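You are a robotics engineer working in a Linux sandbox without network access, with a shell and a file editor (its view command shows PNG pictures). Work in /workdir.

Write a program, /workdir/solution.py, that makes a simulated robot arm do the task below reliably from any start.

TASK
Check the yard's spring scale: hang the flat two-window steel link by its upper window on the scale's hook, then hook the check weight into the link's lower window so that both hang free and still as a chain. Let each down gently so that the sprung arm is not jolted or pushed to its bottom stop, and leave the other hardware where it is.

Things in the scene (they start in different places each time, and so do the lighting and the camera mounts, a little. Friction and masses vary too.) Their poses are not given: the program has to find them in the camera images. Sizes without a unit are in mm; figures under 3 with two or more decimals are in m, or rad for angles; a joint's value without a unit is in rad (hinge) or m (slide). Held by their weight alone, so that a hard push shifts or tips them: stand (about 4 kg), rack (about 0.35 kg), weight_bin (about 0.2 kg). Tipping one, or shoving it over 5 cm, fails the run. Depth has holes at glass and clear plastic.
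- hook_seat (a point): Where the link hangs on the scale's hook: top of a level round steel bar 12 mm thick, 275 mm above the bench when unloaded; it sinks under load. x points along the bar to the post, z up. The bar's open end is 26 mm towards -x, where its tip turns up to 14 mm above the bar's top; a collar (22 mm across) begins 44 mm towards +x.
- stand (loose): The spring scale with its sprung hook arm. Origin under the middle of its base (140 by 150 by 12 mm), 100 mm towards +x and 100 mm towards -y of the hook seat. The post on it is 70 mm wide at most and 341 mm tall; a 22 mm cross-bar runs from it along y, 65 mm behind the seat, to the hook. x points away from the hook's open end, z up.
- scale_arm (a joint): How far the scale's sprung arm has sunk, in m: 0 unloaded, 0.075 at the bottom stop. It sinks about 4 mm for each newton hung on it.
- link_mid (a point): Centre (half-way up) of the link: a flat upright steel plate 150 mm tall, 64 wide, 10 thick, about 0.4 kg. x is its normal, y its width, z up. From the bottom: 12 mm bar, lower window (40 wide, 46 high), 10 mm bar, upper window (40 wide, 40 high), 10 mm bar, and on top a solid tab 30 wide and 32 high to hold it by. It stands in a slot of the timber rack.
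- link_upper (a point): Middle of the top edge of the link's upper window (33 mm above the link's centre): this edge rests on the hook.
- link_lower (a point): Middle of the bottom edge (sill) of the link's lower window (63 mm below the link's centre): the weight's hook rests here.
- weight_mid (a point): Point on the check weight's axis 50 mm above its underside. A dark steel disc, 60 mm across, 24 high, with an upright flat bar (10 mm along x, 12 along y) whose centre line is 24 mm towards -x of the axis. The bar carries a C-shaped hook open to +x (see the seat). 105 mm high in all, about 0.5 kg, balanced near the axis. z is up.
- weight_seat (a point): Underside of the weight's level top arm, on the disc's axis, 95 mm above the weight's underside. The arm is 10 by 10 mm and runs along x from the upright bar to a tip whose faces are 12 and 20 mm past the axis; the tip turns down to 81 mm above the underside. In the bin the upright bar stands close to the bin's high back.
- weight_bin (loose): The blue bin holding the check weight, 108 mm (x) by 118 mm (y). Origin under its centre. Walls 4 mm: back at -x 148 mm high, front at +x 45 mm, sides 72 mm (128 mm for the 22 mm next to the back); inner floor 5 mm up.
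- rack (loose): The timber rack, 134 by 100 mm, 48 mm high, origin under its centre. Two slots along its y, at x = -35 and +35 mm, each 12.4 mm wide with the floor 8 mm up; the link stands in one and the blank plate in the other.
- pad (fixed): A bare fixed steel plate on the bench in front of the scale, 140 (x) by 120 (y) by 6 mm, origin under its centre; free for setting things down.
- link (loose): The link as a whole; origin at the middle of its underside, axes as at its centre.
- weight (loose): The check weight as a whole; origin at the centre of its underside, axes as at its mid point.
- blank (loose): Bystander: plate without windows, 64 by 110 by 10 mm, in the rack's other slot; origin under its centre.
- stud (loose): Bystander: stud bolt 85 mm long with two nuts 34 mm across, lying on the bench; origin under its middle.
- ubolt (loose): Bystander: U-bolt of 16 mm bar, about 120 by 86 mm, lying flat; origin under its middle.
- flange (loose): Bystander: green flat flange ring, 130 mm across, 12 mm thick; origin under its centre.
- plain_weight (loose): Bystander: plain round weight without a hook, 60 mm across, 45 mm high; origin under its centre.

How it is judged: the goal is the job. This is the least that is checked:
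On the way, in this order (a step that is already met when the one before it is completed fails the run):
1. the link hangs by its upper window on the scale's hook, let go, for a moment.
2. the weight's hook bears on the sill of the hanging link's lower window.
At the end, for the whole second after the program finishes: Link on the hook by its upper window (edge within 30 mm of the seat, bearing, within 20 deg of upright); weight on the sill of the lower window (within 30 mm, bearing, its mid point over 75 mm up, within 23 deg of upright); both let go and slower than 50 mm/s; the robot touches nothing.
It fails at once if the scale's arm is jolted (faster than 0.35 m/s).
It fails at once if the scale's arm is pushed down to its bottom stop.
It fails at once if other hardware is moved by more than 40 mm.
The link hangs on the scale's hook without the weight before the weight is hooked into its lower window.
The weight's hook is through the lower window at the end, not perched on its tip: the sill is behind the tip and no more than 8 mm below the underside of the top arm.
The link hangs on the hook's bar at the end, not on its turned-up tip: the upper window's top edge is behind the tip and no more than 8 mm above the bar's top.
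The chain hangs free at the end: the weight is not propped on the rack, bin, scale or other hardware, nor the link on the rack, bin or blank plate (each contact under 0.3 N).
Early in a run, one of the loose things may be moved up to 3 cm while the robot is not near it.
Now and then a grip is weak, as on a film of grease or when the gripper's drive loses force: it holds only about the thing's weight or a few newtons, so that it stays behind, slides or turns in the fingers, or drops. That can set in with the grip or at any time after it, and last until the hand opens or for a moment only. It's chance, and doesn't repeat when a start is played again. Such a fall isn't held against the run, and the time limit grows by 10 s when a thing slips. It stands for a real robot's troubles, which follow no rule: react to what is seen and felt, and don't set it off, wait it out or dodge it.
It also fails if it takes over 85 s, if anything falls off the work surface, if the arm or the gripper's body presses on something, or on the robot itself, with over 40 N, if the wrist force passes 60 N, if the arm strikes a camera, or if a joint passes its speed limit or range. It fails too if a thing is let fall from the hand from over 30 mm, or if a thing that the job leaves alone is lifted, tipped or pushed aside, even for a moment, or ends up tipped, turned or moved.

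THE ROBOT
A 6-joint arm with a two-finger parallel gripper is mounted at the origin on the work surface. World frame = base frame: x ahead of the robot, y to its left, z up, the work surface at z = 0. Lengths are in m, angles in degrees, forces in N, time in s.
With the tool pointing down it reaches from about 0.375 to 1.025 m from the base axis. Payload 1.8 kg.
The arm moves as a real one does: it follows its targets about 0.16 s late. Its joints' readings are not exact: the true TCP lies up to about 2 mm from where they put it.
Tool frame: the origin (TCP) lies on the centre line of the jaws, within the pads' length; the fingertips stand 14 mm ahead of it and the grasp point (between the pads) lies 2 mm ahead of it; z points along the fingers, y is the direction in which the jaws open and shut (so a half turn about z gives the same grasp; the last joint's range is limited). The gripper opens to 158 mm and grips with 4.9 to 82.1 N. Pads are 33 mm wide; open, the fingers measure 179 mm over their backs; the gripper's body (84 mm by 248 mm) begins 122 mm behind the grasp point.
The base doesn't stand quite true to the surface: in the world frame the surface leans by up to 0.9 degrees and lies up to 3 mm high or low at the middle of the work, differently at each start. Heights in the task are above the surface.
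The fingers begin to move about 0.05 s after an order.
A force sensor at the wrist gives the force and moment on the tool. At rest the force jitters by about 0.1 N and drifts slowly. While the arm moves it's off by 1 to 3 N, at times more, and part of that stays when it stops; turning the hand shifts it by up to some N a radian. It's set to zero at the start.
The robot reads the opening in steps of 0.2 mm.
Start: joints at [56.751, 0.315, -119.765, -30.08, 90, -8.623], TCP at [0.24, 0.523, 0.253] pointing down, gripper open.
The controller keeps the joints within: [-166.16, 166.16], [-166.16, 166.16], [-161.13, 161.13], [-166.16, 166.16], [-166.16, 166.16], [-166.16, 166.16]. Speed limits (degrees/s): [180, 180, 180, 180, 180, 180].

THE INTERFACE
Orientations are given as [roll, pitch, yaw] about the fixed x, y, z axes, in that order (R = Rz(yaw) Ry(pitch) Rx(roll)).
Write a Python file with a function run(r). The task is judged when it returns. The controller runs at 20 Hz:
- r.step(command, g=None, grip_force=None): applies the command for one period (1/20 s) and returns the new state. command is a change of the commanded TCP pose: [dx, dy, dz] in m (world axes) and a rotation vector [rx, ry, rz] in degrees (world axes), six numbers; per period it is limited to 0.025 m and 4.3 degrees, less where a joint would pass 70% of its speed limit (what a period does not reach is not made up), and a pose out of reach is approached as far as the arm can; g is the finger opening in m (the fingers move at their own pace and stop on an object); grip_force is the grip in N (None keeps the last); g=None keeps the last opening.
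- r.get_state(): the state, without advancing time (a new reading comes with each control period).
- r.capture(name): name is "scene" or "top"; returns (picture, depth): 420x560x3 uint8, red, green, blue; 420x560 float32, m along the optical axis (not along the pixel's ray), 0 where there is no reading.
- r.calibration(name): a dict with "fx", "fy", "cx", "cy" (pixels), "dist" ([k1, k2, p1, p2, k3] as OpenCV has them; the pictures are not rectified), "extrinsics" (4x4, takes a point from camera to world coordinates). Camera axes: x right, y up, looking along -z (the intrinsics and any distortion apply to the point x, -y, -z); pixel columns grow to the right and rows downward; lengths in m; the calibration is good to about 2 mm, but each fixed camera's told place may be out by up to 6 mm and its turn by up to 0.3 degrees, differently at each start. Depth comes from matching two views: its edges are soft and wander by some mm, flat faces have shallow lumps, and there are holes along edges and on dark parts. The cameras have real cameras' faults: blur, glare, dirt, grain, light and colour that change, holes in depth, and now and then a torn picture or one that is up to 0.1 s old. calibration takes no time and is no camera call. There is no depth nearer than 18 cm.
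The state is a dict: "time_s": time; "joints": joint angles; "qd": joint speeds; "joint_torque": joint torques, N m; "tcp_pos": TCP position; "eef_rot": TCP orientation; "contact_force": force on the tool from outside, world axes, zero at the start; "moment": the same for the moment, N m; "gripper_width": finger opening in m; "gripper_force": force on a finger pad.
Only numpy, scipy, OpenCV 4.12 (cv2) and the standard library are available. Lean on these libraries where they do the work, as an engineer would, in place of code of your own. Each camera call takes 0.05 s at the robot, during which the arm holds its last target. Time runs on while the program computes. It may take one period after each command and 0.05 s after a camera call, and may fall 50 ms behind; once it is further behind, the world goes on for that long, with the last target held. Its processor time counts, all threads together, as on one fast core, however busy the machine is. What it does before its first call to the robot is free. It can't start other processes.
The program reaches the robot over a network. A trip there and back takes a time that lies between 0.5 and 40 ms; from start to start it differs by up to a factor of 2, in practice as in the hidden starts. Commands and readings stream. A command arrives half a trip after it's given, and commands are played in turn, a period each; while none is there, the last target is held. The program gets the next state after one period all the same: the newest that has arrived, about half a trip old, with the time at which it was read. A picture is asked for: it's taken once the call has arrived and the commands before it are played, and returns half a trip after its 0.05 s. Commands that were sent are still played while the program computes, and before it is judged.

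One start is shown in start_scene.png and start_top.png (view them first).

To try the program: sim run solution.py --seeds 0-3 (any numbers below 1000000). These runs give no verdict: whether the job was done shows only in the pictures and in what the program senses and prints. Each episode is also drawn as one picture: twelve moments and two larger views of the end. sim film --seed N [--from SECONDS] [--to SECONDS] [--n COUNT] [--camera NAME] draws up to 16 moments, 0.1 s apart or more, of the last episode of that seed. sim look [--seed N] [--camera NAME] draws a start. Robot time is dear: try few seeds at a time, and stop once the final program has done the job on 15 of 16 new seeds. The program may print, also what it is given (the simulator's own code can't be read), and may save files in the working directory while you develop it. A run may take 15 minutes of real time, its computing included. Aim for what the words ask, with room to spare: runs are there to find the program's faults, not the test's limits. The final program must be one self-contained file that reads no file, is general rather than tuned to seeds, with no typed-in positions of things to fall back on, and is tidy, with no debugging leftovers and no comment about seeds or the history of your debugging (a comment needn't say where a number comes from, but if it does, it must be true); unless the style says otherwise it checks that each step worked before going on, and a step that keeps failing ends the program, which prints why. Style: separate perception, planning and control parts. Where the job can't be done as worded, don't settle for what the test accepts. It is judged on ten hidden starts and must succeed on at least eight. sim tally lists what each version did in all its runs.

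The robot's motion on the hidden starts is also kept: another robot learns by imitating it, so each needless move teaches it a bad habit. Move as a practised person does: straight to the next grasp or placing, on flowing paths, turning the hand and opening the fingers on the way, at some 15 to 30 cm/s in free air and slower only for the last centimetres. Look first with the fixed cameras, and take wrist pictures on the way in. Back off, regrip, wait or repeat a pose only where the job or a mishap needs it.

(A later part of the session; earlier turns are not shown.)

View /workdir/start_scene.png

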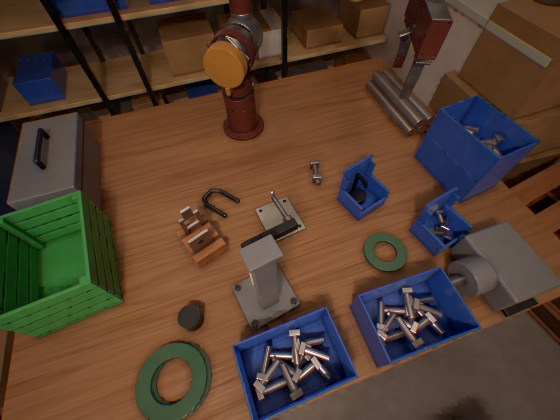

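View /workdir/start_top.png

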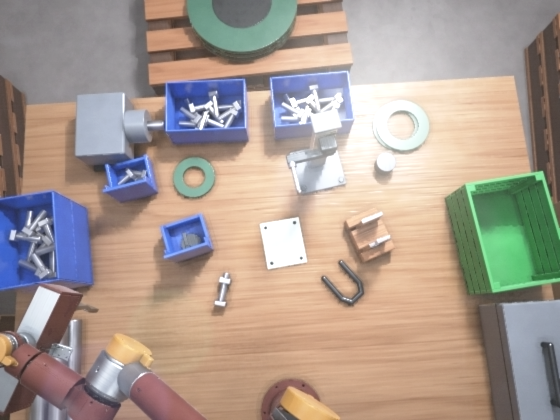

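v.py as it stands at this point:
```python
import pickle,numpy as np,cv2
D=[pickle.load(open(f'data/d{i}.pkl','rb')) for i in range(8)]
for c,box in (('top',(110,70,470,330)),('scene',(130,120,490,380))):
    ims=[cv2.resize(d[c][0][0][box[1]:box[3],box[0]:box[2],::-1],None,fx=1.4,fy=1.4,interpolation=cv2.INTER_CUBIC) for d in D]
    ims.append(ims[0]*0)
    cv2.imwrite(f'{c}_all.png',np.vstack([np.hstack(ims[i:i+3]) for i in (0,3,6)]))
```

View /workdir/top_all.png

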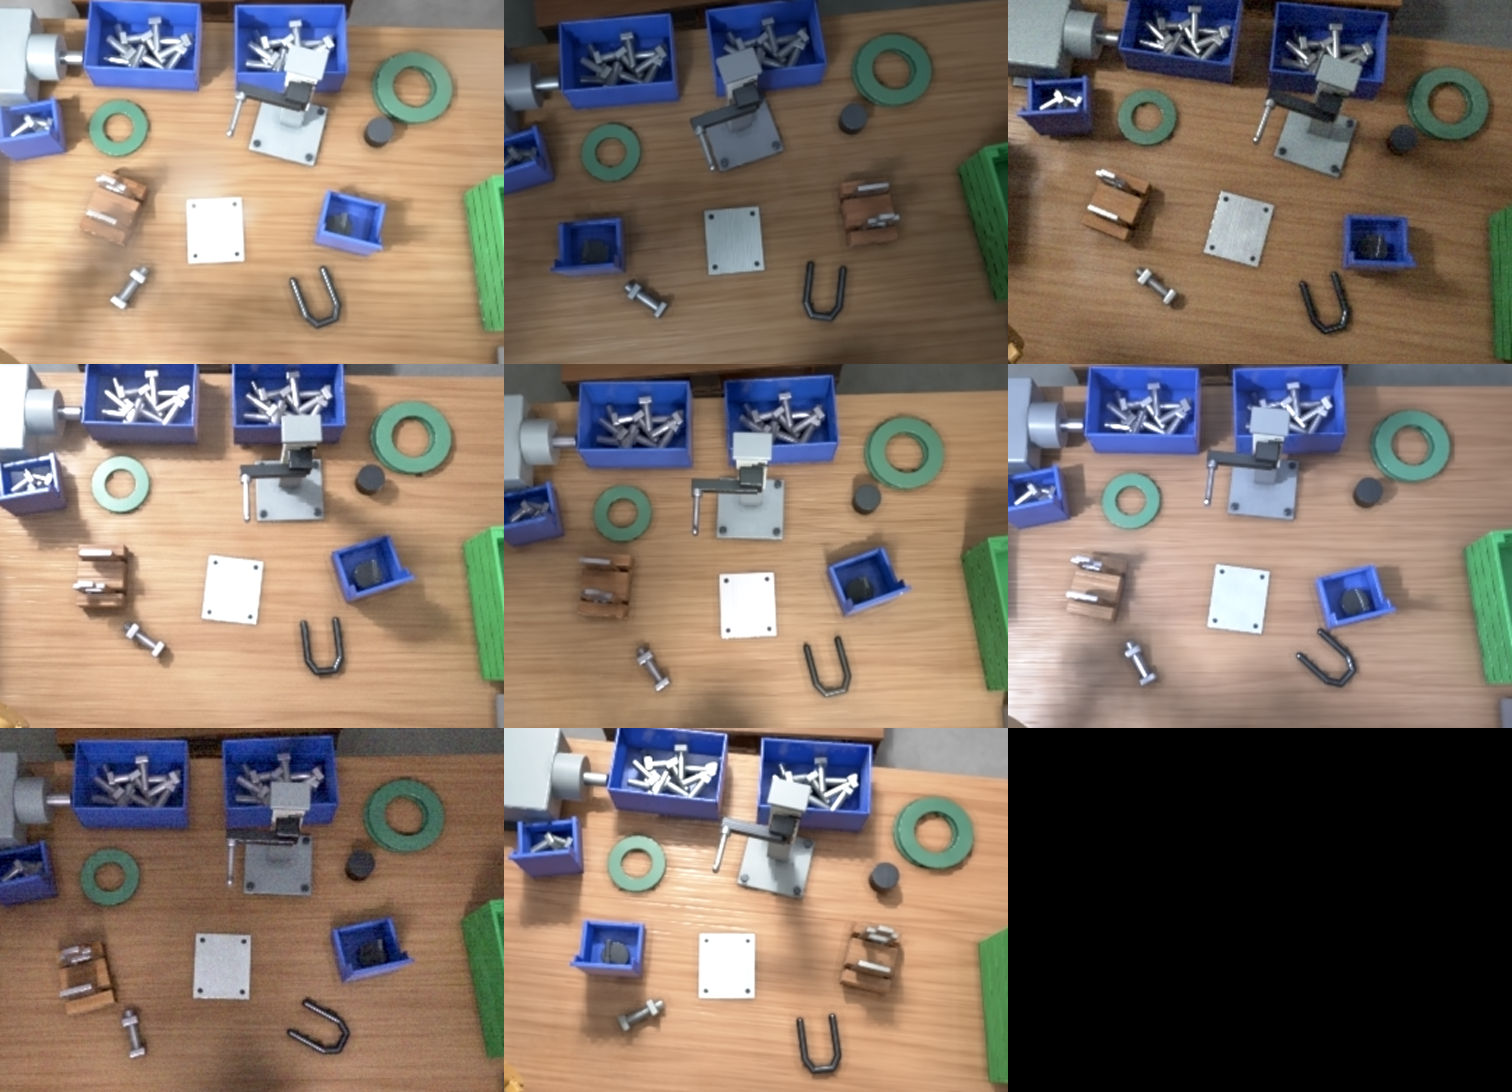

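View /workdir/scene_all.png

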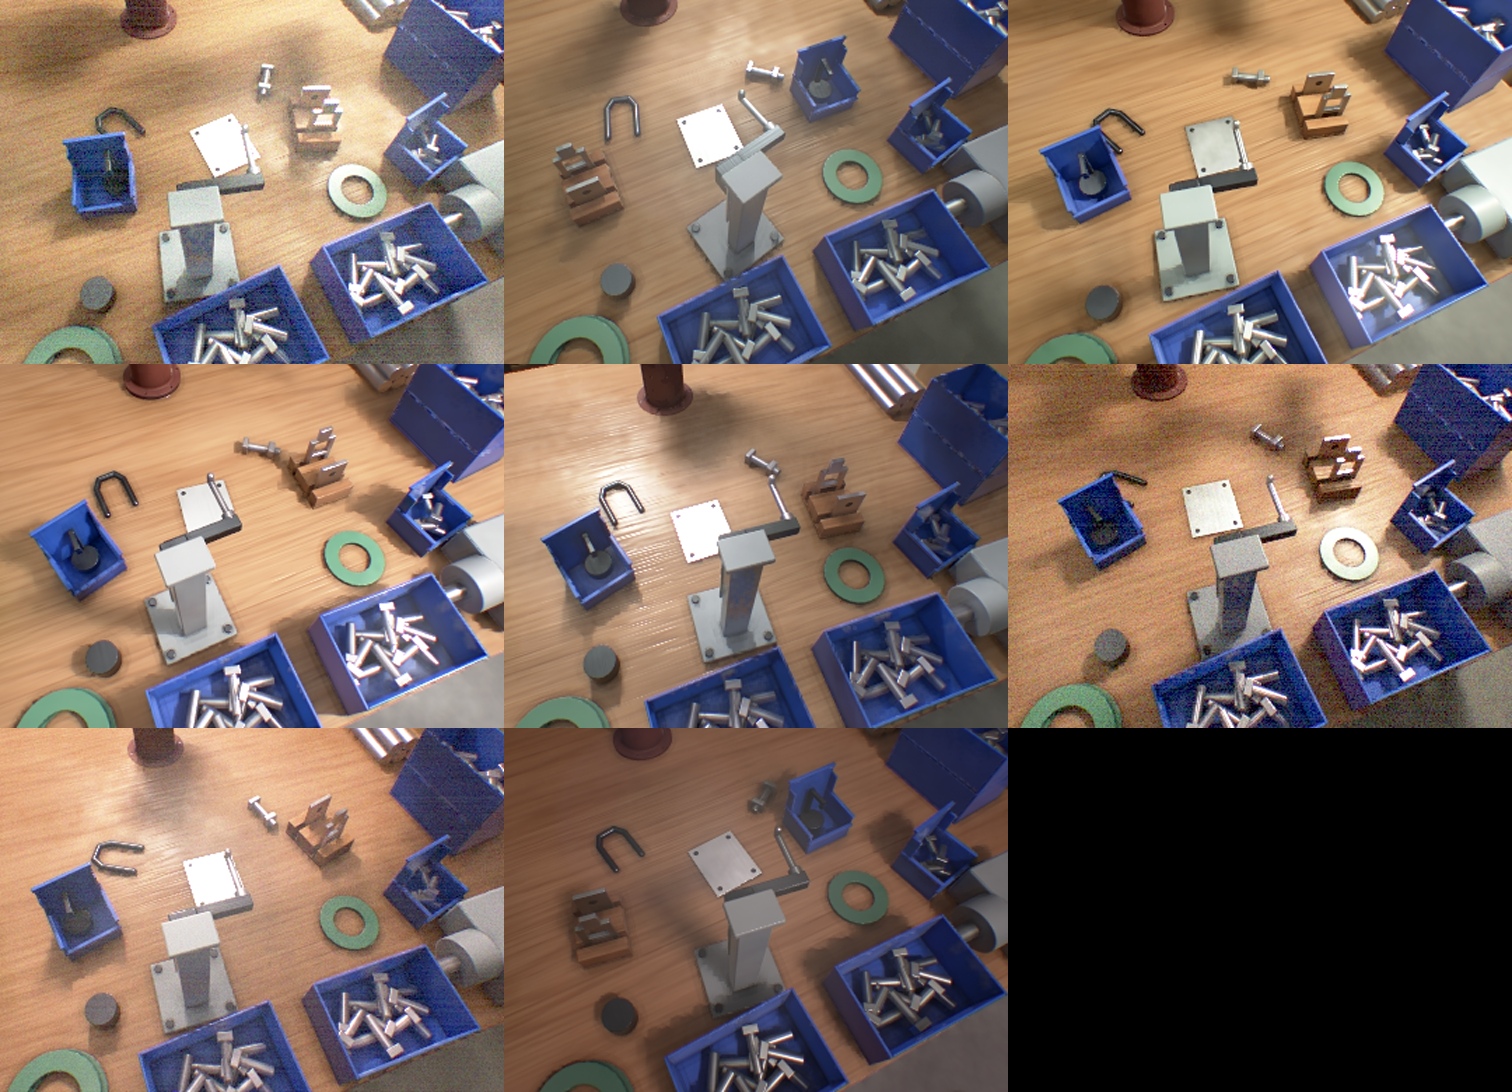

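```bash
cd /workdir; cat > lib0.py <<'E'
import pickle,numpy as np,cv2,warnings
warnings.simplefilter('ignore')
def load(i): return pickle.load(open(f'data/d{i}.pkl','rb'))
def rays(cal):
    K=np.array([[cal['fx'],0,cal['cx']],[0,cal['fy'],cal['cy']],[0,0,1]])
    u,v=np.meshgrid(np.arange(560.),np.arange(420.))
    p=cv2.undistortPoints(np.stack([u,v],-1).reshape(-1,1,2),K,np.array(cal['dist'])).reshape(420,560,2)
    d=np.stack([p[...,0],-p[...,1],-np.ones((420,560))],-1)
    E=np.array(cal['extrinsics']); return d@E[:3,:3].T,E[:3,3]
def proj(cal,P):
    E=np.array(cal['extrinsics']);q=(np.asarray(P,float).reshape(-1,3)-E[:3,3])@E[:3,:3]*[1,-1,-1]
    K=np.array([[cal['fx'],0,cal['cx']],[0,cal['fy'],cal['cy']],[0,0,1]])
    return cv2.projectPoints(q,np.zeros(3),np.zeros(3),K,np.array(cal['dist']))[0].reshape(-1,2)
def cloud(d,c,n=None):
    R,o=rays(d[c+'_cal'])
    z=np.array([f[1] for f in d[c]]);z[z==0]=np.nan
    z=np.nanmedian(z,0) if n is None else z[n]
    return o+R*z[...,None]
def cm(z,lo,hi):
    im=cv2.applyColorMap(np.clip((np.nan_to_num(z)-lo)/(hi-lo)*255,0,255).astype(np.uint8),cv2.COLORMAP_TURBO);im[np.isnan(z)]=0;return im
E
cat > v.py <<'E'
from lib0 import *
import sys
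d=load(int(sys.argv[1]))
rows=[]
for c in ('top','scene'):
  P=cloud(d,c);P0=cloud(d,c,0);im=np.mean([f[0] for f in d[c]],0).astype(np.uint8)[...,::-1]
  for k in range(2):
    row=[]
    for p,hi in (((.56,.29,.06),.16),((.56,-.28,.06),.16),((.72,-.05,.27),.36)):
        u,v=proj(d[c+'_cal'],p)[0].astype(int)
        s=np.s_[v-38:v+38,u-50:u+50]
        a=[im[s],cm(P0[s][...,2],-.01,hi)][k]
        row.append(cv2.resize(a,None,fx=5,fy=5,interpolation=cv2.INTER_NEAREST if k else cv2.INTER_CUBIC))
    rows.append(np.hstack(row))
cv2.imwrite(f'z{sys.argv[1]}.png',np.vstack(rows))
for c in ('top','scene'):
    z=np.array([f[1] for f in d[c]]);z[z==0]=np.nan
    print(c,np.nanmedian(np.nanstd(z,0)),np.isnan(z).mean(),np.isnan(z).all(0).mean())
cv2.imwrite('flat.png',np.vstack([np.hstack([cm(cloud(d,c,n)[...,2],-.02,.02) for c in ('top','scene')]) for n in (0,None)]))
E
python3 v.py 1; python3 v.py 3
```

View /workdir/z3.png

View /workdir/z1.png

View /workdir/flat.png

```text
top 0.0035197334 0.05692531179138322 0.017619047619047618
scene 0.0035212107 0.10019699546485261 0.029991496598639457
top 0.0035435376 0.058576388888888886 0.02201955782312925
scene 0.0034182891 0.1255449263038549 0.03445578231292517
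```

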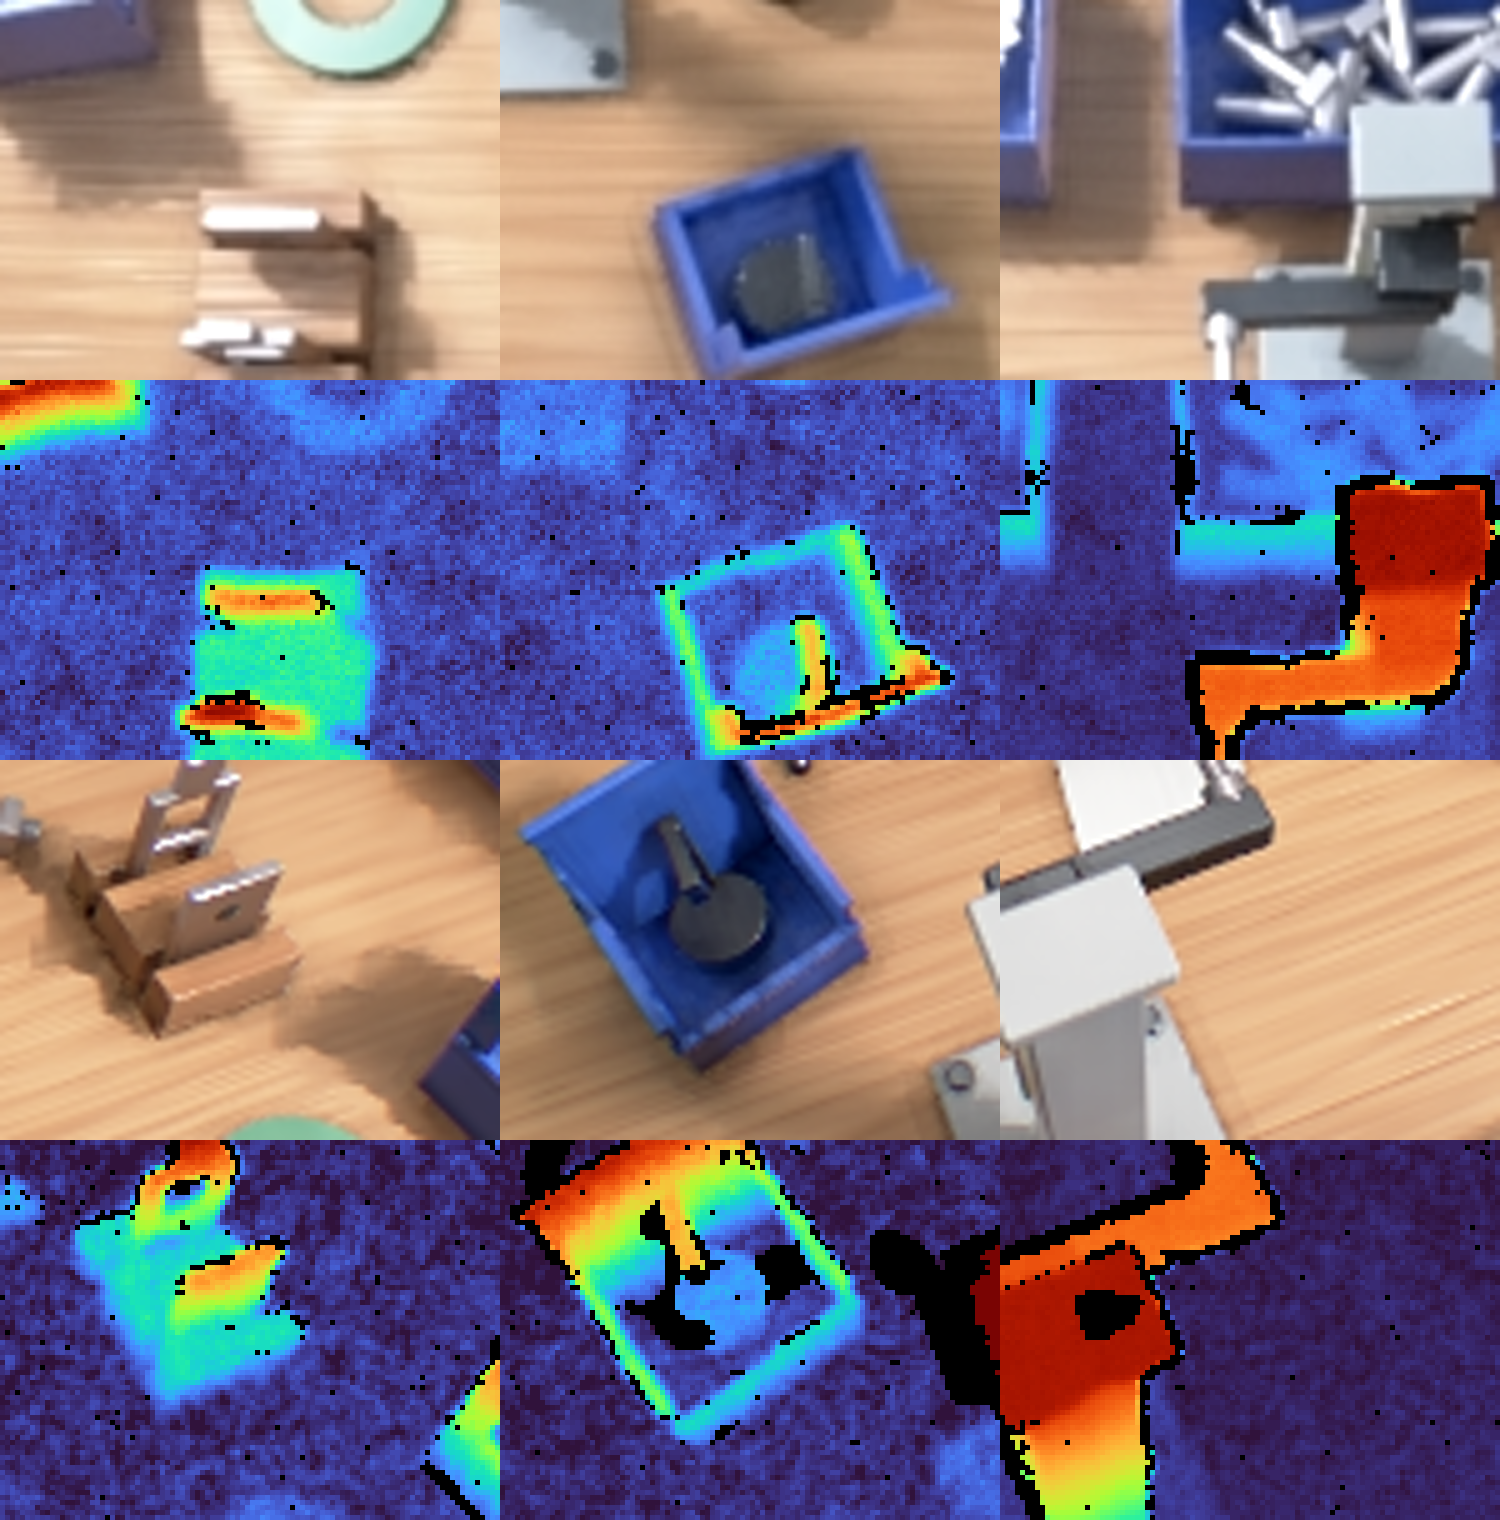

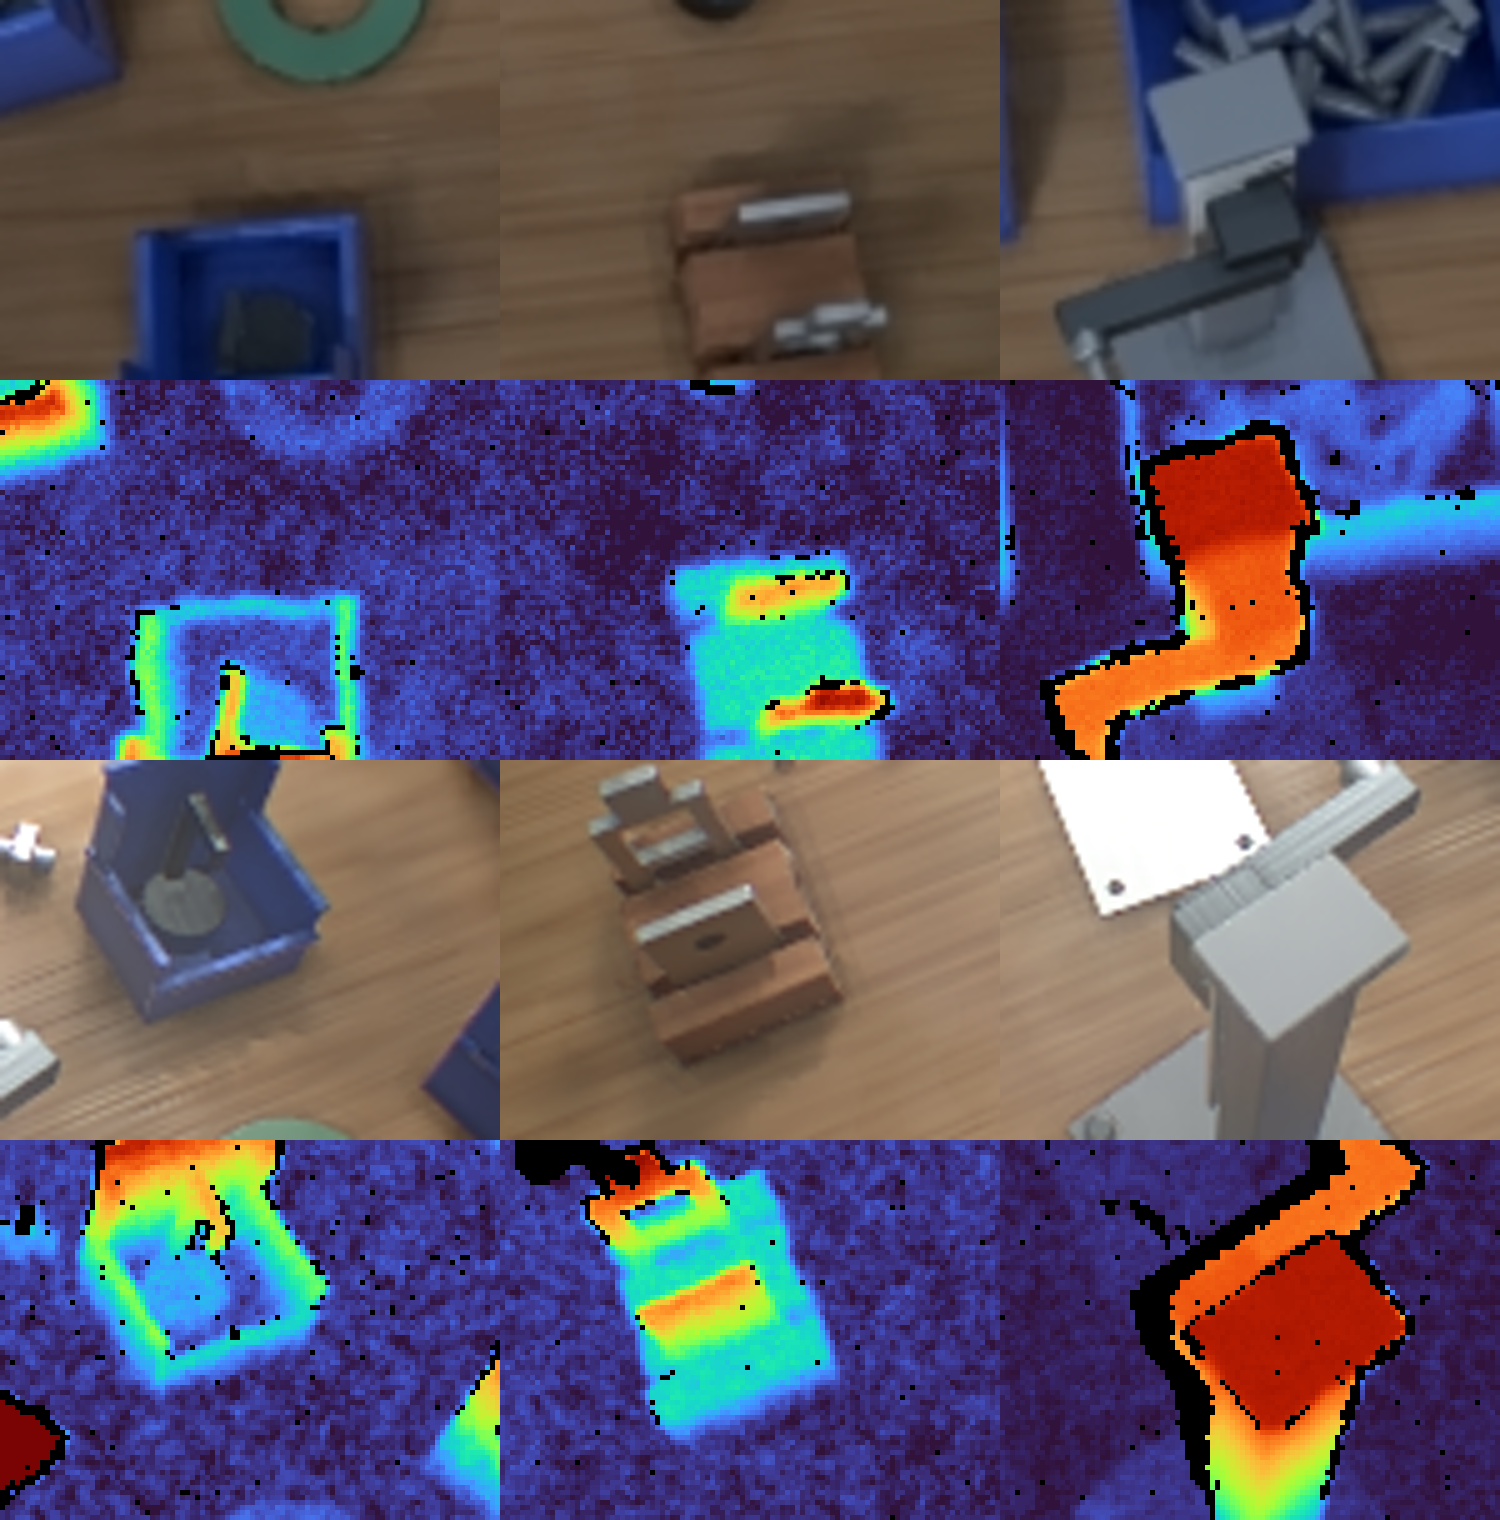

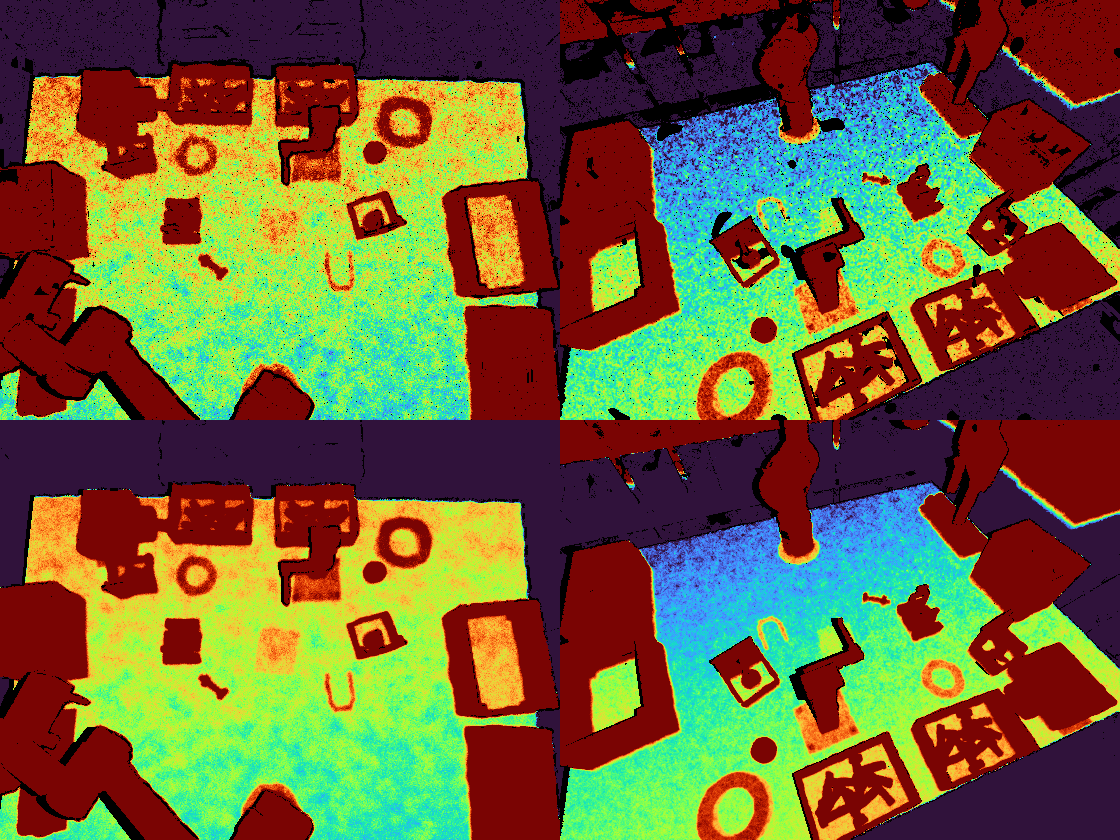

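```bash
cd /workdir; cat > ex1.py <<'E'
import numpy as np, pickle
from scipy.spatial.transform import Rotation as Ro
def run(r):
    s=r.get_state(); log=[]; shots=[]
    C={'p':np.array(s['tcp_pos']),'R':Ro.from_euler('xyz',s['eef_rot'],degrees=True)}
    def step(p,R,g=None):
        s=r.step(np.r_[p-C['p'],(R*C['R'].inv()).as_rotvec(degrees=True)],g,40); C['p']=p;C['R']=R
        log.append((p,R.as_quat(),s)); return s
    def mv(p,yaw,tilt,T,g=None,hold=14):
        R=Ro.from_euler('xyz',[180,-tilt,yaw],degrees=True);p0,R0=C['p'],C['R'];n=int(T*20)
        for i in range(1,n+1):
            u=i/n;u=u*u*(3-2*u)
            step(p0+(np.array(p)-p0)*u,Ro.from_rotvec((R*R0.inv()).as_rotvec()*u)*R0,g)
        for i in range(hold): s=step(C['p'],C['R'])
        print(p,((s['tcp_pos']-C['p'])*1e3).round(1),s['eef_rot'].round(2),s['joints'].round(0),s['contact_force'].round(2))
        shots.append({'state':s,**{c:[r.capture(c) for i in range(3)] for c in('top','scene')},**{c+'_cal':r.calibration(c) for c in('top','scene')}})
    for i in range(10): s=step(C['p'],C['R']); print(s['time_s'],s['tcp_pos'].round(4),s['contact_force'].round(2))
    mv([.49,.28,.21],0,0,1.8,.06)
    mv([.53,.03,.31],0,0,1.5,.03)
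    mv([.50,.03,.18],0,45,1.5,.012)
    mv([.5,-.28,.21],0,0,2,.04)
    mv([.55,-.15,.48],0,45,2,.04)
    mv([.74,-.1,.55],-20,0,2,.04)
    mv([.74,-.1,.55],70,0,2,.04)
    mv([.7,-.1,.55],0,85,2.5,.04)
    pickle.dump((log,shots),open('data/ex1.pkl','wb'))
E
sim run ex1.py --seeds 3; ls pics
```

```text
seed 3: stopped at 24.25 s: the program stopped with an error, or used up its computing time (24.25 s)
  peaks (forces smoothed over 0.04 s; joint_speed as a share of its limit): {'wrist_N': 2.67, 'joint_speed': 0.7}
  printed:
    Traceback (most recent call last):
      File "/workdir/ex1.py", line 26, in run
        pickle.dump((log,shots),open('data/ex1.pkl','wb'))
        ~~~~~~~~~~~^^^^^^^^^^^^^^^^^^^^^^^^^^^^^^^^^^^^^^^
    OSError: [Errno 27] File too large
    0.05 [0.2355 0.5161 0.242 ] [-0.12 -1.05 -3.08]
    0.1 [0.2355 0.5164 0.2424] [-0.49 -1.14 -2.21]
    0.15 [0.2361 0.5173 0.2437] [-0.24  0.11  0.54]
    0.2 [0.236  0.5169 0.2433] [ 0.18 -0.33  0.44]
    0.25 [0.2355 0.5162 0.2422] [-0.87 -0.54 -2.82]
    0.3 [0.2357 0.5166 0.2426] [-0.78 -0.09 -2.33]
    0.35 [0.2361 0.5171 0.2436] [-0.05 -0.09 -0.42]
    0.4 [0.2358 0.5168 0.2431] [-0.25 -0.19 -1.18]
    0.45 [0.2355 0.5163 0.2423] [-0.54 -0.86 -2.51]
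    0.5 [0.2358 0.5166 0.2428] [-0.59 -1.21 -1.22]
    [0.49, 0.28, 0.21] [3.4 5.7 8.9] [ 1.7984e+02 -1.1100e+00  2.0000e-02] [  22.    2. -124.  -37.   89.   22.] [-0.39 -0.57 -1.4 ]
    [0.53, 0.03, 0.31] [3.5 5.9 8.8] [ 1.7983e+02 -1.1100e+00  4.0000e-02] [  -5.  -10. -119.  -21.   90.   -5.] [-0.04 -0.54 -1.65]
    [0.5, 0.03, 0.18] [ 6.6  5.1 15.3] [ 1.798e+02 -4.388e+01  2.000e-02] [ -10.   34. -160. -148.   96.   -7.] [-0.06 -0.72 -0.97]
    [0.5, -0.28, 0.21] [ 5.9  5.6 14.6] [179.86   1.2    0.  ] [ -37.    3. -121.  -33.   89.  -37.] [-0.23 -0.44 -1.55]
    [0.55, -0.15, 0.48] [ 6.   5.5 14.8] [ 1.7983e+02 -4.3800e+01  1.0000e-02] [ -35.  -24. -133.  -57.  113.  -27.] [-0.42 -0.51 -1.37]
    [0.74, -0.1, 0.55] [ 6.7  5.6 13.1] [179.84   1.32 -19.98] [-14.  20. -53.  19.  90.   6.] [-0.02 -0.77 -1.77]
    [0.74, -0.1, 0.55] [ 6.   5.5 14.9] [179.85   1.2   70.  ] [-13.  18. -55.  17.  89. -83.] [-0.38 -0.29 -1.26]
    [0.7, -0.1, 0.55] [ 5.9  5.5 14.9] [ 1.7974e+02 -8.3810e+01  1.0000e-01] [ -24.   18. -125. -136.  114.   -3.] [-0.01 -0.11 -1.01]
seed 3 drawn, picture: /workdir/pics/film_9_3.png
1 run
film_9_3.png
```

View /workdir/pics/film_9_3.png

```bash
cd /workdir; sed -i "s|    pickle.dump((log,shots).*|    pickle.dump(log,open('data/ex1.pkl','wb'))\n    for i,s in enumerate(shots): pickle.dump(s,open('data/dg%d.pkl'%i,'wb'))|; s|mv(\[.50,.03,.18\],0,45|mv([.58,.06,.18],0,30|; s|mv(\[.7,-.1,.55\],0,85,2.5|mv([.7,-.1,.55],0,70,3.5|; s|\[.55,-.15,.48\],0,45,2|[.6,-.15,.48],0,30,2|" ex1.py; sim run ex1.py --seeds 3 | tail -12; sim look --camera foo
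```

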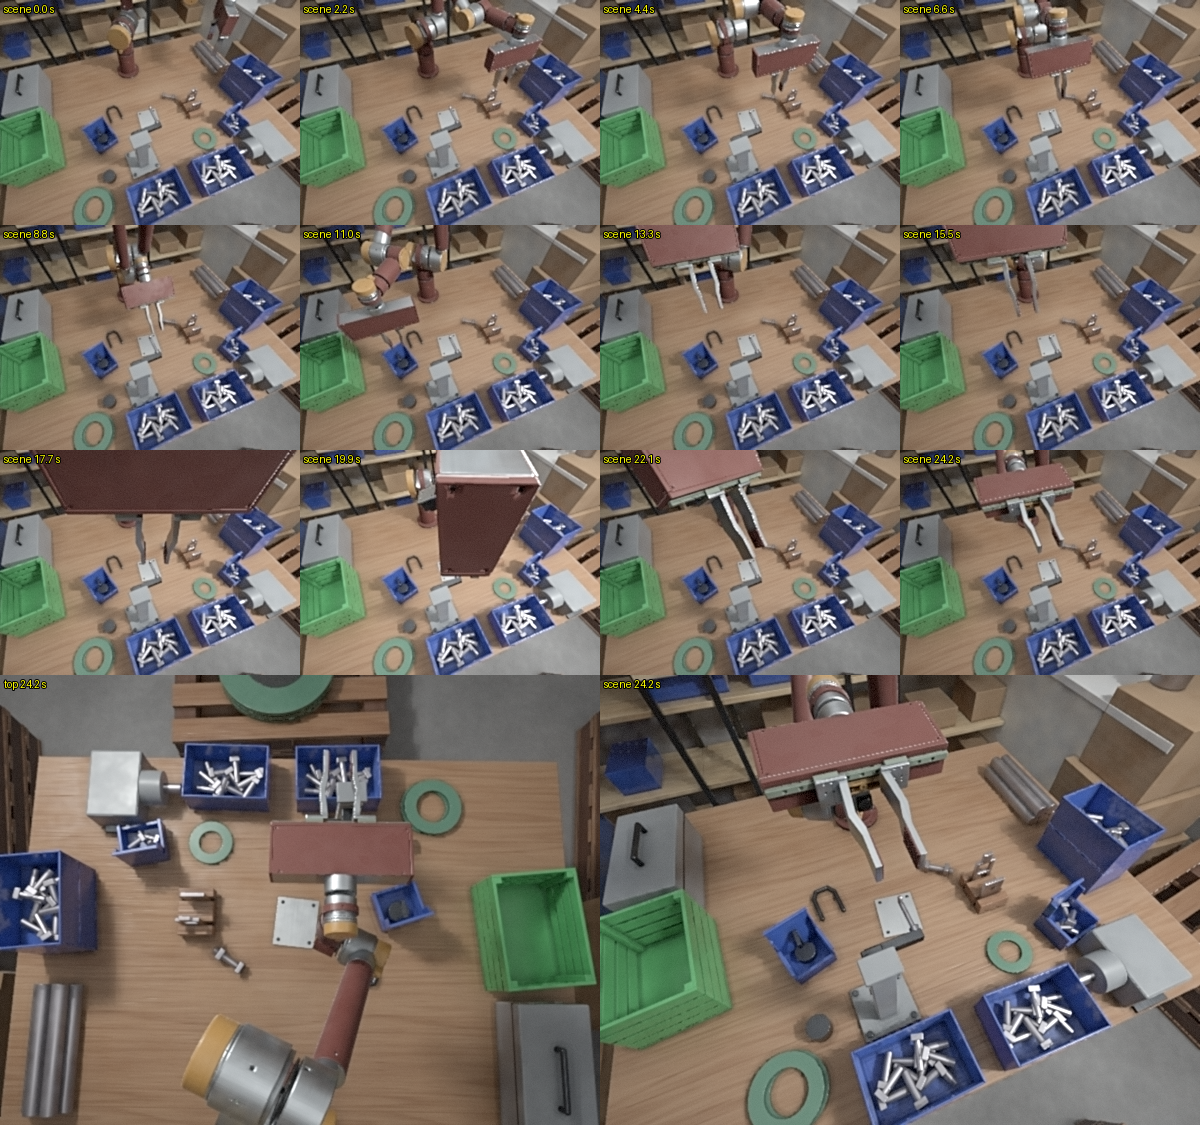

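```text
    0.45 [0.2355 0.5163 0.2423] [-0.54 -0.86 -2.51]
    0.5 [0.2358 0.5166 0.2428] [-0.59 -1.21 -1.22]
    [0.49, 0.28, 0.21] [3.4 5.7 8.9] [ 1.7984e+02 -1.1100e+00  2.0000e-02] [  22.    2. -124.  -37.   89.   22.] [-0.39 -0.57 -1.4 ]
    [0.53, 0.03, 0.31] [3.5 5.9 8.8] [ 1.7983e+02 -1.1100e+00  4.0000e-02] [  -5.  -10. -119.  -21.   90.   -5.] [-0.04 -0.54 -1.65]
    [0.58, 0.06, 0.18] [3.8 5.7 9.3] [ 1.7985e+02 -3.1150e+01  3.0000e-02] [  -3.   16. -146. -103.   91.   -2.] [-0.08 -0.77 -1.  ]
    [0.5, -0.28, 0.21] [3.5 5.7 8.8] [ 1.7984e+02 -1.1100e+00  1.0000e-02] [ -38.    2. -124.  -37.   91.  -38.] [-0.15 -0.44 -1.48]
    [0.6, -0.15, 0.48] [3.5 5.5 8.8] [179.84 -31.1   -0.  ] [ -28.  -16. -119.  -41.  104.  -25.] [-0.38 -0.45 -1.44]
    [0.74, -0.1, 0.55] [3.8 5.7 7.9] [179.83  -1.04 -19.98] [-14.  17. -58.  14.  90.   6.] [ 0.   -0.7  -1.82]
    [0.74, -0.1, 0.55] [3.4 5.4 8.9] [179.84  -1.1   69.99] [-14.  17. -57.  15.  91. -84.] [-0.38 -0.26 -1.29]
    [0.7, -0.1, 0.55] [3.6 5.8 9. ] [ 1.798e+02 -7.112e+01  5.000e-02] [ -24.    6. -127. -112.  112.   -8.] [-0.27 -0.55 -1.31]
seed 3 drawn, picture: /workdir/pics/film_10_3.png
1 run
refused: cameras: scene, top
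```

```bash
cd /workdir; ls data; cat > kin.py <<'E'
import pickle,numpy as np
from scipy.spatial.transform import Rotation as Ro
from scipy.optimize import least_squares
np.set_printoptions(suppress=True,linewidth=170,precision=4)
L=pickle.load(open('data/ex1.pkl','rb'))
Q=np.radians([l[2]['joints'] for l in L]);P=np.array([l[2]['tcp_pos'] for l in L]);R=Ro.from_euler('xyz',[l[2]['eef_rot'] for l in L],degrees=True).as_matrix()
def fk(x):
    d1,a2,a3,d4,d5,d6=x
    t2=Q[:,1];t3=t2-Q[:,2];t4=t3+Q[:,3]
    r=a2*np.sin(t2)+a3*np.sin(t3)+d5*np.sin(t4);z=d1+a2*np.cos(t2)+a3*np.cos(t3)+d5*np.cos(t4)
    c,s=np.cos(Q[:,0]),np.sin(Q[:,0])
    return np.c_[r*c-d4*s,r*s+d4*c,z]+d6*R[:,:,2]
o=least_squares(lambda x:(fk(x)-P).ravel(),[.2,.5,.5,.1,.1,.3]);print(o.x,np.abs(o.fun).max())
off=np.array([3.5,5.7,8.9])*1e-3
for l in L[8:112:2]: print(l[2]['time_s'],l[0]+off,(l[2]['tcp_pos']-l[0]-off)*1e3,l[2]['contact_force'].round(2),l[2]['moment'].round(3),l[2]['gripper_width'])
E
python3 kin.py
cat > v.py <<'E'
from lib0 import *
from scipy.spatial.transform import Rotation as Ro
ims=[];pts=[]
for i in range(8):
  d=load('g%d'%i);s=d['state'];R=Ro.from_euler('xyz',s['eef_rot'],degrees=True).as_matrix()
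  for c in ('scene','top'):
    if c=='top' and i not in (0,1,2,3): continue
    im=np.mean([f[0] for f in d[c]],0).astype(np.uint8)[...,::-1]
    u=proj(d[c+'_cal'],s['tcp_pos']-.03*R[:,2])[0]
    k=4 if i<5 else 2.5
    M=np.array([[k,0,190-k*u[0]],[0,k,190-k*u[1]]]);z=cv2.warpAffine(im,M,(380,380),flags=cv2.INTER_CUBIC)
    w=s['gripper_width']/2
    for x in(-.0165,.0165):
      for y in(-w-.0105,-w,w,w+.0105):
        q=M@np.r_[proj(d[c+'_cal'],s['tcp_pos']+R@[x,y,.014])[0],1];cv2.circle(z,tuple(q.round().astype(int)),1,(0,255,0),-1)
    ims.append(z)
cv2.imwrite('z.png',np.vstack([np.hstack(ims[i:i+4]) for i in(0,4,8)]))
E
python3 v.py
```

View /workdir/z.png

```text
d0.pkl
d1.pkl
d2.pkl
d3.pkl
d4.pkl
d5.pkl
d6.pkl
d7.pkl
dg0.pkl
dg1.pkl
dg2.pkl
dg3.pkl
dg4.pkl
dg5.pkl
dg6.pkl
dg7.pkl
ex1.pkl
[0.3041 0.4517 0.423  0.0862 0.1999 0.2913] 4.440892098500626e-16
0.45 [0.2395 0.5229 0.2525] [ -3.9939  -6.5268 -10.1827] [-0.54 -0.86 -2.51] [-0.068  0.057 -0.012] 0.157878
0.55 [0.2401 0.5223 0.2524] [-4.1246 -5.2713 -8.9954] [ 0.16 -0.07 -0.11] [-0.016  0.019  0.003] 0.157878
0.65 [0.2445 0.5182 0.2518] [-8.8975 -1.791  -9.3876] [-0.32 -0.72 -2.12] [-0.068  0.032  0.021] 0.141589
0.75 [0.2529 0.5104 0.2507] [-15.1644   5.6367  -7.0332] [-1.33  0.28 -1.35] [-0.003  0.144  0.005] 0.11312799999999999
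0.85 [0.2646 0.4995 0.2492] [-18.367   13.908   -1.6786] [-0.45  3.46 -1.43] [ 0.053  0.062 -0.016] 0.08341399999999999
0.95 [0.2792 0.4858 0.2473] [-21.9591  19.5174   1.4821] [-0.51  0.58 -1.3 ] [-0.006  0.08   0.012] 0.06336599999999999
1.05 [0.2962 0.47   0.245 ] [-25.7067  22.7424   2.0657] [-0.98  0.83 -3.6 ] [-0.038  0.071  0.005] 0.060322999999999995
1.15 [0.315  0.4524 0.2425] [-28.6548  25.8462   2.8301] [-1.17  0.66 -1.68] [-0.046  0.074  0.01 ] 0.059965
1.25 [0.3351 0.4337 0.2399] [-30.9982  28.1617   3.2487] [-0.97 -0.83  0.04] [-0.075  0.077  0.004] 0.059965
1.35 [0.3559 0.4142 0.2371] [-32.5816  29.7634   3.5504] [-1.03 -1.3   1.21] [-0.055  0.055  0.001] 0.059965
1.45 [0.3771 0.3944 0.2343] [-33.3517  30.5936   3.7335] [ 2.17 -1.14 -0.64] [-0.059  0.048 -0.007] 0.059965
1.55 [0.398  0.3749 0.2315] [-33.3894  30.5296   3.94  ] [ 0.54 -2.97 -2.38] [-0.062  0.046  0.002] 0.059965
1.65 [0.4181 0.3561 0.2289] [-32.3743  29.9521   6.0278] [-2.17 -0.69  0.07] [-0.129  0.072 -0.008] 0.059965
1.75 [0.4369 0.3386 0.2264] [-30.1613  28.7575   7.3299] [ 1.27 -1.88  0.46] [-0.089  0.019  0.003] 0.059965
1.85 [0.4538 0.3228 0.2242] [-28.448   25.8956   6.1759] [-0.32 -3.07 -0.64] [-0.101  0.023 -0.009] 0.059965
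1.95 [0.4684 0.3091 0.2222] [-27.0298  21.6545   3.4826] [ 1.13 -3.6  -1.29] [-0.121  0.029 -0.018] 0.059965
2.05 [0.4802 0.2982 0.2207] [-24.0636  17.2329   1.5776] [-2.07 -0.46 -1.68] [-0.142  0.027  0.001] 0.059965
2.15 [0.4885 0.2904 0.2196] [-18.6446  12.7535   1.4223] [-1.07 -0.77 -0.43] [-0.162  0.038 -0.002] 0.059965
2.25 [0.4929 0.2862 0.219 ] [-11.8439   7.7779   0.923 ] [ 1.21 -0.72 -0.64] [-0.14  -0.015 -0.014] 0.059965
2.35 [0.4935 0.2857 0.2189] [-4.8915  2.6409  0.3151] [ 1.   -0.2  -1.36] [-0.149 -0.006 -0.01 ] 0.059965
2.45 [0.4935 0.2857 0.2189] [-1.8109  0.4482 -0.1721] [-0.16 -1.11 -1.19] [-0.113  0.048  0.009] 0.059965
2.55 [0.4935 0.2857 0.2189] [-0.8989  0.1584 -0.174 ] [-0.44 -0.68 -1.25] [-0.095  0.066 -0.003] 0.059965
2.65 [0.4935 0.2857 0.2189] [-0.5671  0.246  -0.0645] [-0.06 -0.28 -1.63] [-0.082  0.078 -0.003] 0.059965
2.75 [0.4935 0.2857 0.2189] [-0.39    0.2294 -0.032 ] [-0.32 -0.39 -1.44] [-0.09   0.051 -0.001] 0.059965
2.85 [0.4935 0.2857 0.2189] [-0.2277  0.0887 -0.0246] [-0.16 -0.56 -1.36] [-0.075  0.058 -0.006] 0.059965
2.95 [0.4935 0.2857 0.2189] [-0.1291  0.0265 -0.0149] [-0.36 -0.52 -1.48] [-0.085  0.061  0.002] 0.059965
3.4 [0.4936 0.2849 0.2192] [-0.0882  0.6687 -0.3344] [-0.17 -0.58 -1.47] [-0.074  0.066 -0.002] 0.059965
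3.5 [0.4946 0.2787 0.2217] [-0.907   6.5537 -2.8093] [-0.76 -0.21 -1.31] [-0.028  0.097  0.013] 0.043676
3.6 [0.4965 0.2672 0.2263] [-1.0616 14.7468 -7.1614] [-0.9   0.72 -2.02] [ 0.022  0.093 -0.01 ] 0.031682999999999996
3.7 [0.499  0.2512 0.2327] [-0.3363 22.5709 -8.262 ] [ 0.79  0.86 -1.46] [ 0.039  0.061 -0.011] 0.030250999999999997
3.8 [0.5021 0.2317 0.2405] [-0.778  28.4465 -9.0212] [ 0.9   1.76 -1.42] [0.002 0.051 0.009] 0.030071999999999998
3.9 [0.5057 0.2095 0.2494] [ -2.8996  32.4496 -11.6982] [-0.13  0.23 -1.48] [-0.038  0.126  0.005] 0.030071999999999998
4.0 [0.5095 0.1856 0.259 ] [ -3.2037  35.5909 -12.672 ] [ 0.07 -1.74 -0.33] [-0.036  0.072 -0.003] 0.030071999999999998
4.1 [0.5135 0.1607 0.2689] [ -4.0116  37.1892 -13.961 ] [ 0.43 -0.49 -0.77] [-0.072  0.051 -0.005] 0.030071999999999998
4.2 [0.5175 0.1358 0.2788] [ -6.3392  37.1529 -16.7673] [ 2.59 -0.2  -2.48] [-0.086  0.112  0.   ] 0.030071999999999998
4.3 [0.5213 0.1119 0.2884] [ -6.9191  36.2711 -17.2984] [ 0.99 -0.9  -1.22] [-0.079  0.092 -0.008] 0.030071999999999998
4.4 [0.5249 0.0897 0.2973] [ -6.2177  34.2408 -15.8659] [ 0.78 -0.76 -0.84] [-0.1    0.053  0.002] 0.030071999999999998
4.5 [0.528  0.0702 0.3051] [ -5.8282  30.6743 -14.5303] [-0.69  0.08 -1.62] [-0.132  0.082 -0.011] 0.030071999999999998
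4.6 [0.5305 0.0542 0.3115] [ -5.1269  25.6793 -12.5195] [-0.45 -0.   -0.85] [-0.133  0.055 -0.009] 0.030071999999999998
4.7 [0.5324 0.0427 0.3161] [-4.2075 19.2562 -9.9495] [ 0.72 -0.68 -0.01] [-0.145  0.041 -0.006] 0.030071999999999998
4.8 [0.5334 0.0365 0.3186] [-3.0024 11.8485 -6.7439] [-0.23 -1.1  -3.24] [-0.161  0.068  0.008] 0.030071999999999998
4.9 [0.5335 0.0357 0.3189] [-1.2247  3.9966 -2.8099] [-0.56 -0.65 -1.49] [-0.193  0.042  0.005] 0.030071999999999998
5.0 [0.5335 0.0357 0.3189] [-0.4513  0.7145 -1.0443] [-0.19 -1.01 -1.47] [-0.12   0.042 -0.021] 0.030071999999999998
5.1 [0.5335 0.0357 0.3189] [-0.5006  0.1532 -0.8644] [-0.19 -0.81 -1.55] [-0.105  0.063 -0.007] 0.030071999999999998
5.2 [0.5335 0.0357 0.3189] [-0.3276  0.1837 -0.5348] [-0.22 -0.55 -1.58] [-0.07   0.065 -0.01 ] 0.030071999999999998
5.3 [0.5335 0.0357 0.3189] [-0.1704  0.168  -0.2912] [-0.15 -0.44 -1.68] [-0.08   0.048 -0.008] 0.030071999999999998
5.4 [0.5335 0.0357 0.3189] [-0.0996  0.1813 -0.178 ] [-0.21 -0.37 -1.44] [-0.077  0.061 -0.009] 0.030071999999999998
5.5 [0.5335 0.0357 0.3189] [-0.045   0.1843 -0.0968] [-0.23 -0.46 -1.65] [-0.079  0.067 -0.004] 0.030071999999999998
5.9583 [0.5337 0.0358 0.3185] [-0.099  -0.4542  0.4271] [-0.11 -0.54 -1.47] [-0.094  0.057  0.003] 0.030071999999999998
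6.0583 [0.5349 0.0365 0.3153] [-1.3413 -1.1847  3.6364] [-0.25 -0.55 -1.39] [-0.069  0.056 -0.007] 0.016825999999999997
6.1583 [0.5372 0.0379 0.3093] [-1.6008 -2.5336  9.8341] [-0.07 -1.44 -0.38] [-0.093  0.026 -0.005] 0.01253
6.2583 [0.5404 0.0398 0.301 ] [-2.6553 -4.1239 13.8857] [-0.61  1.23 -0.51] [-0.074  0.119 -0.004] 0.011992999999999998
```

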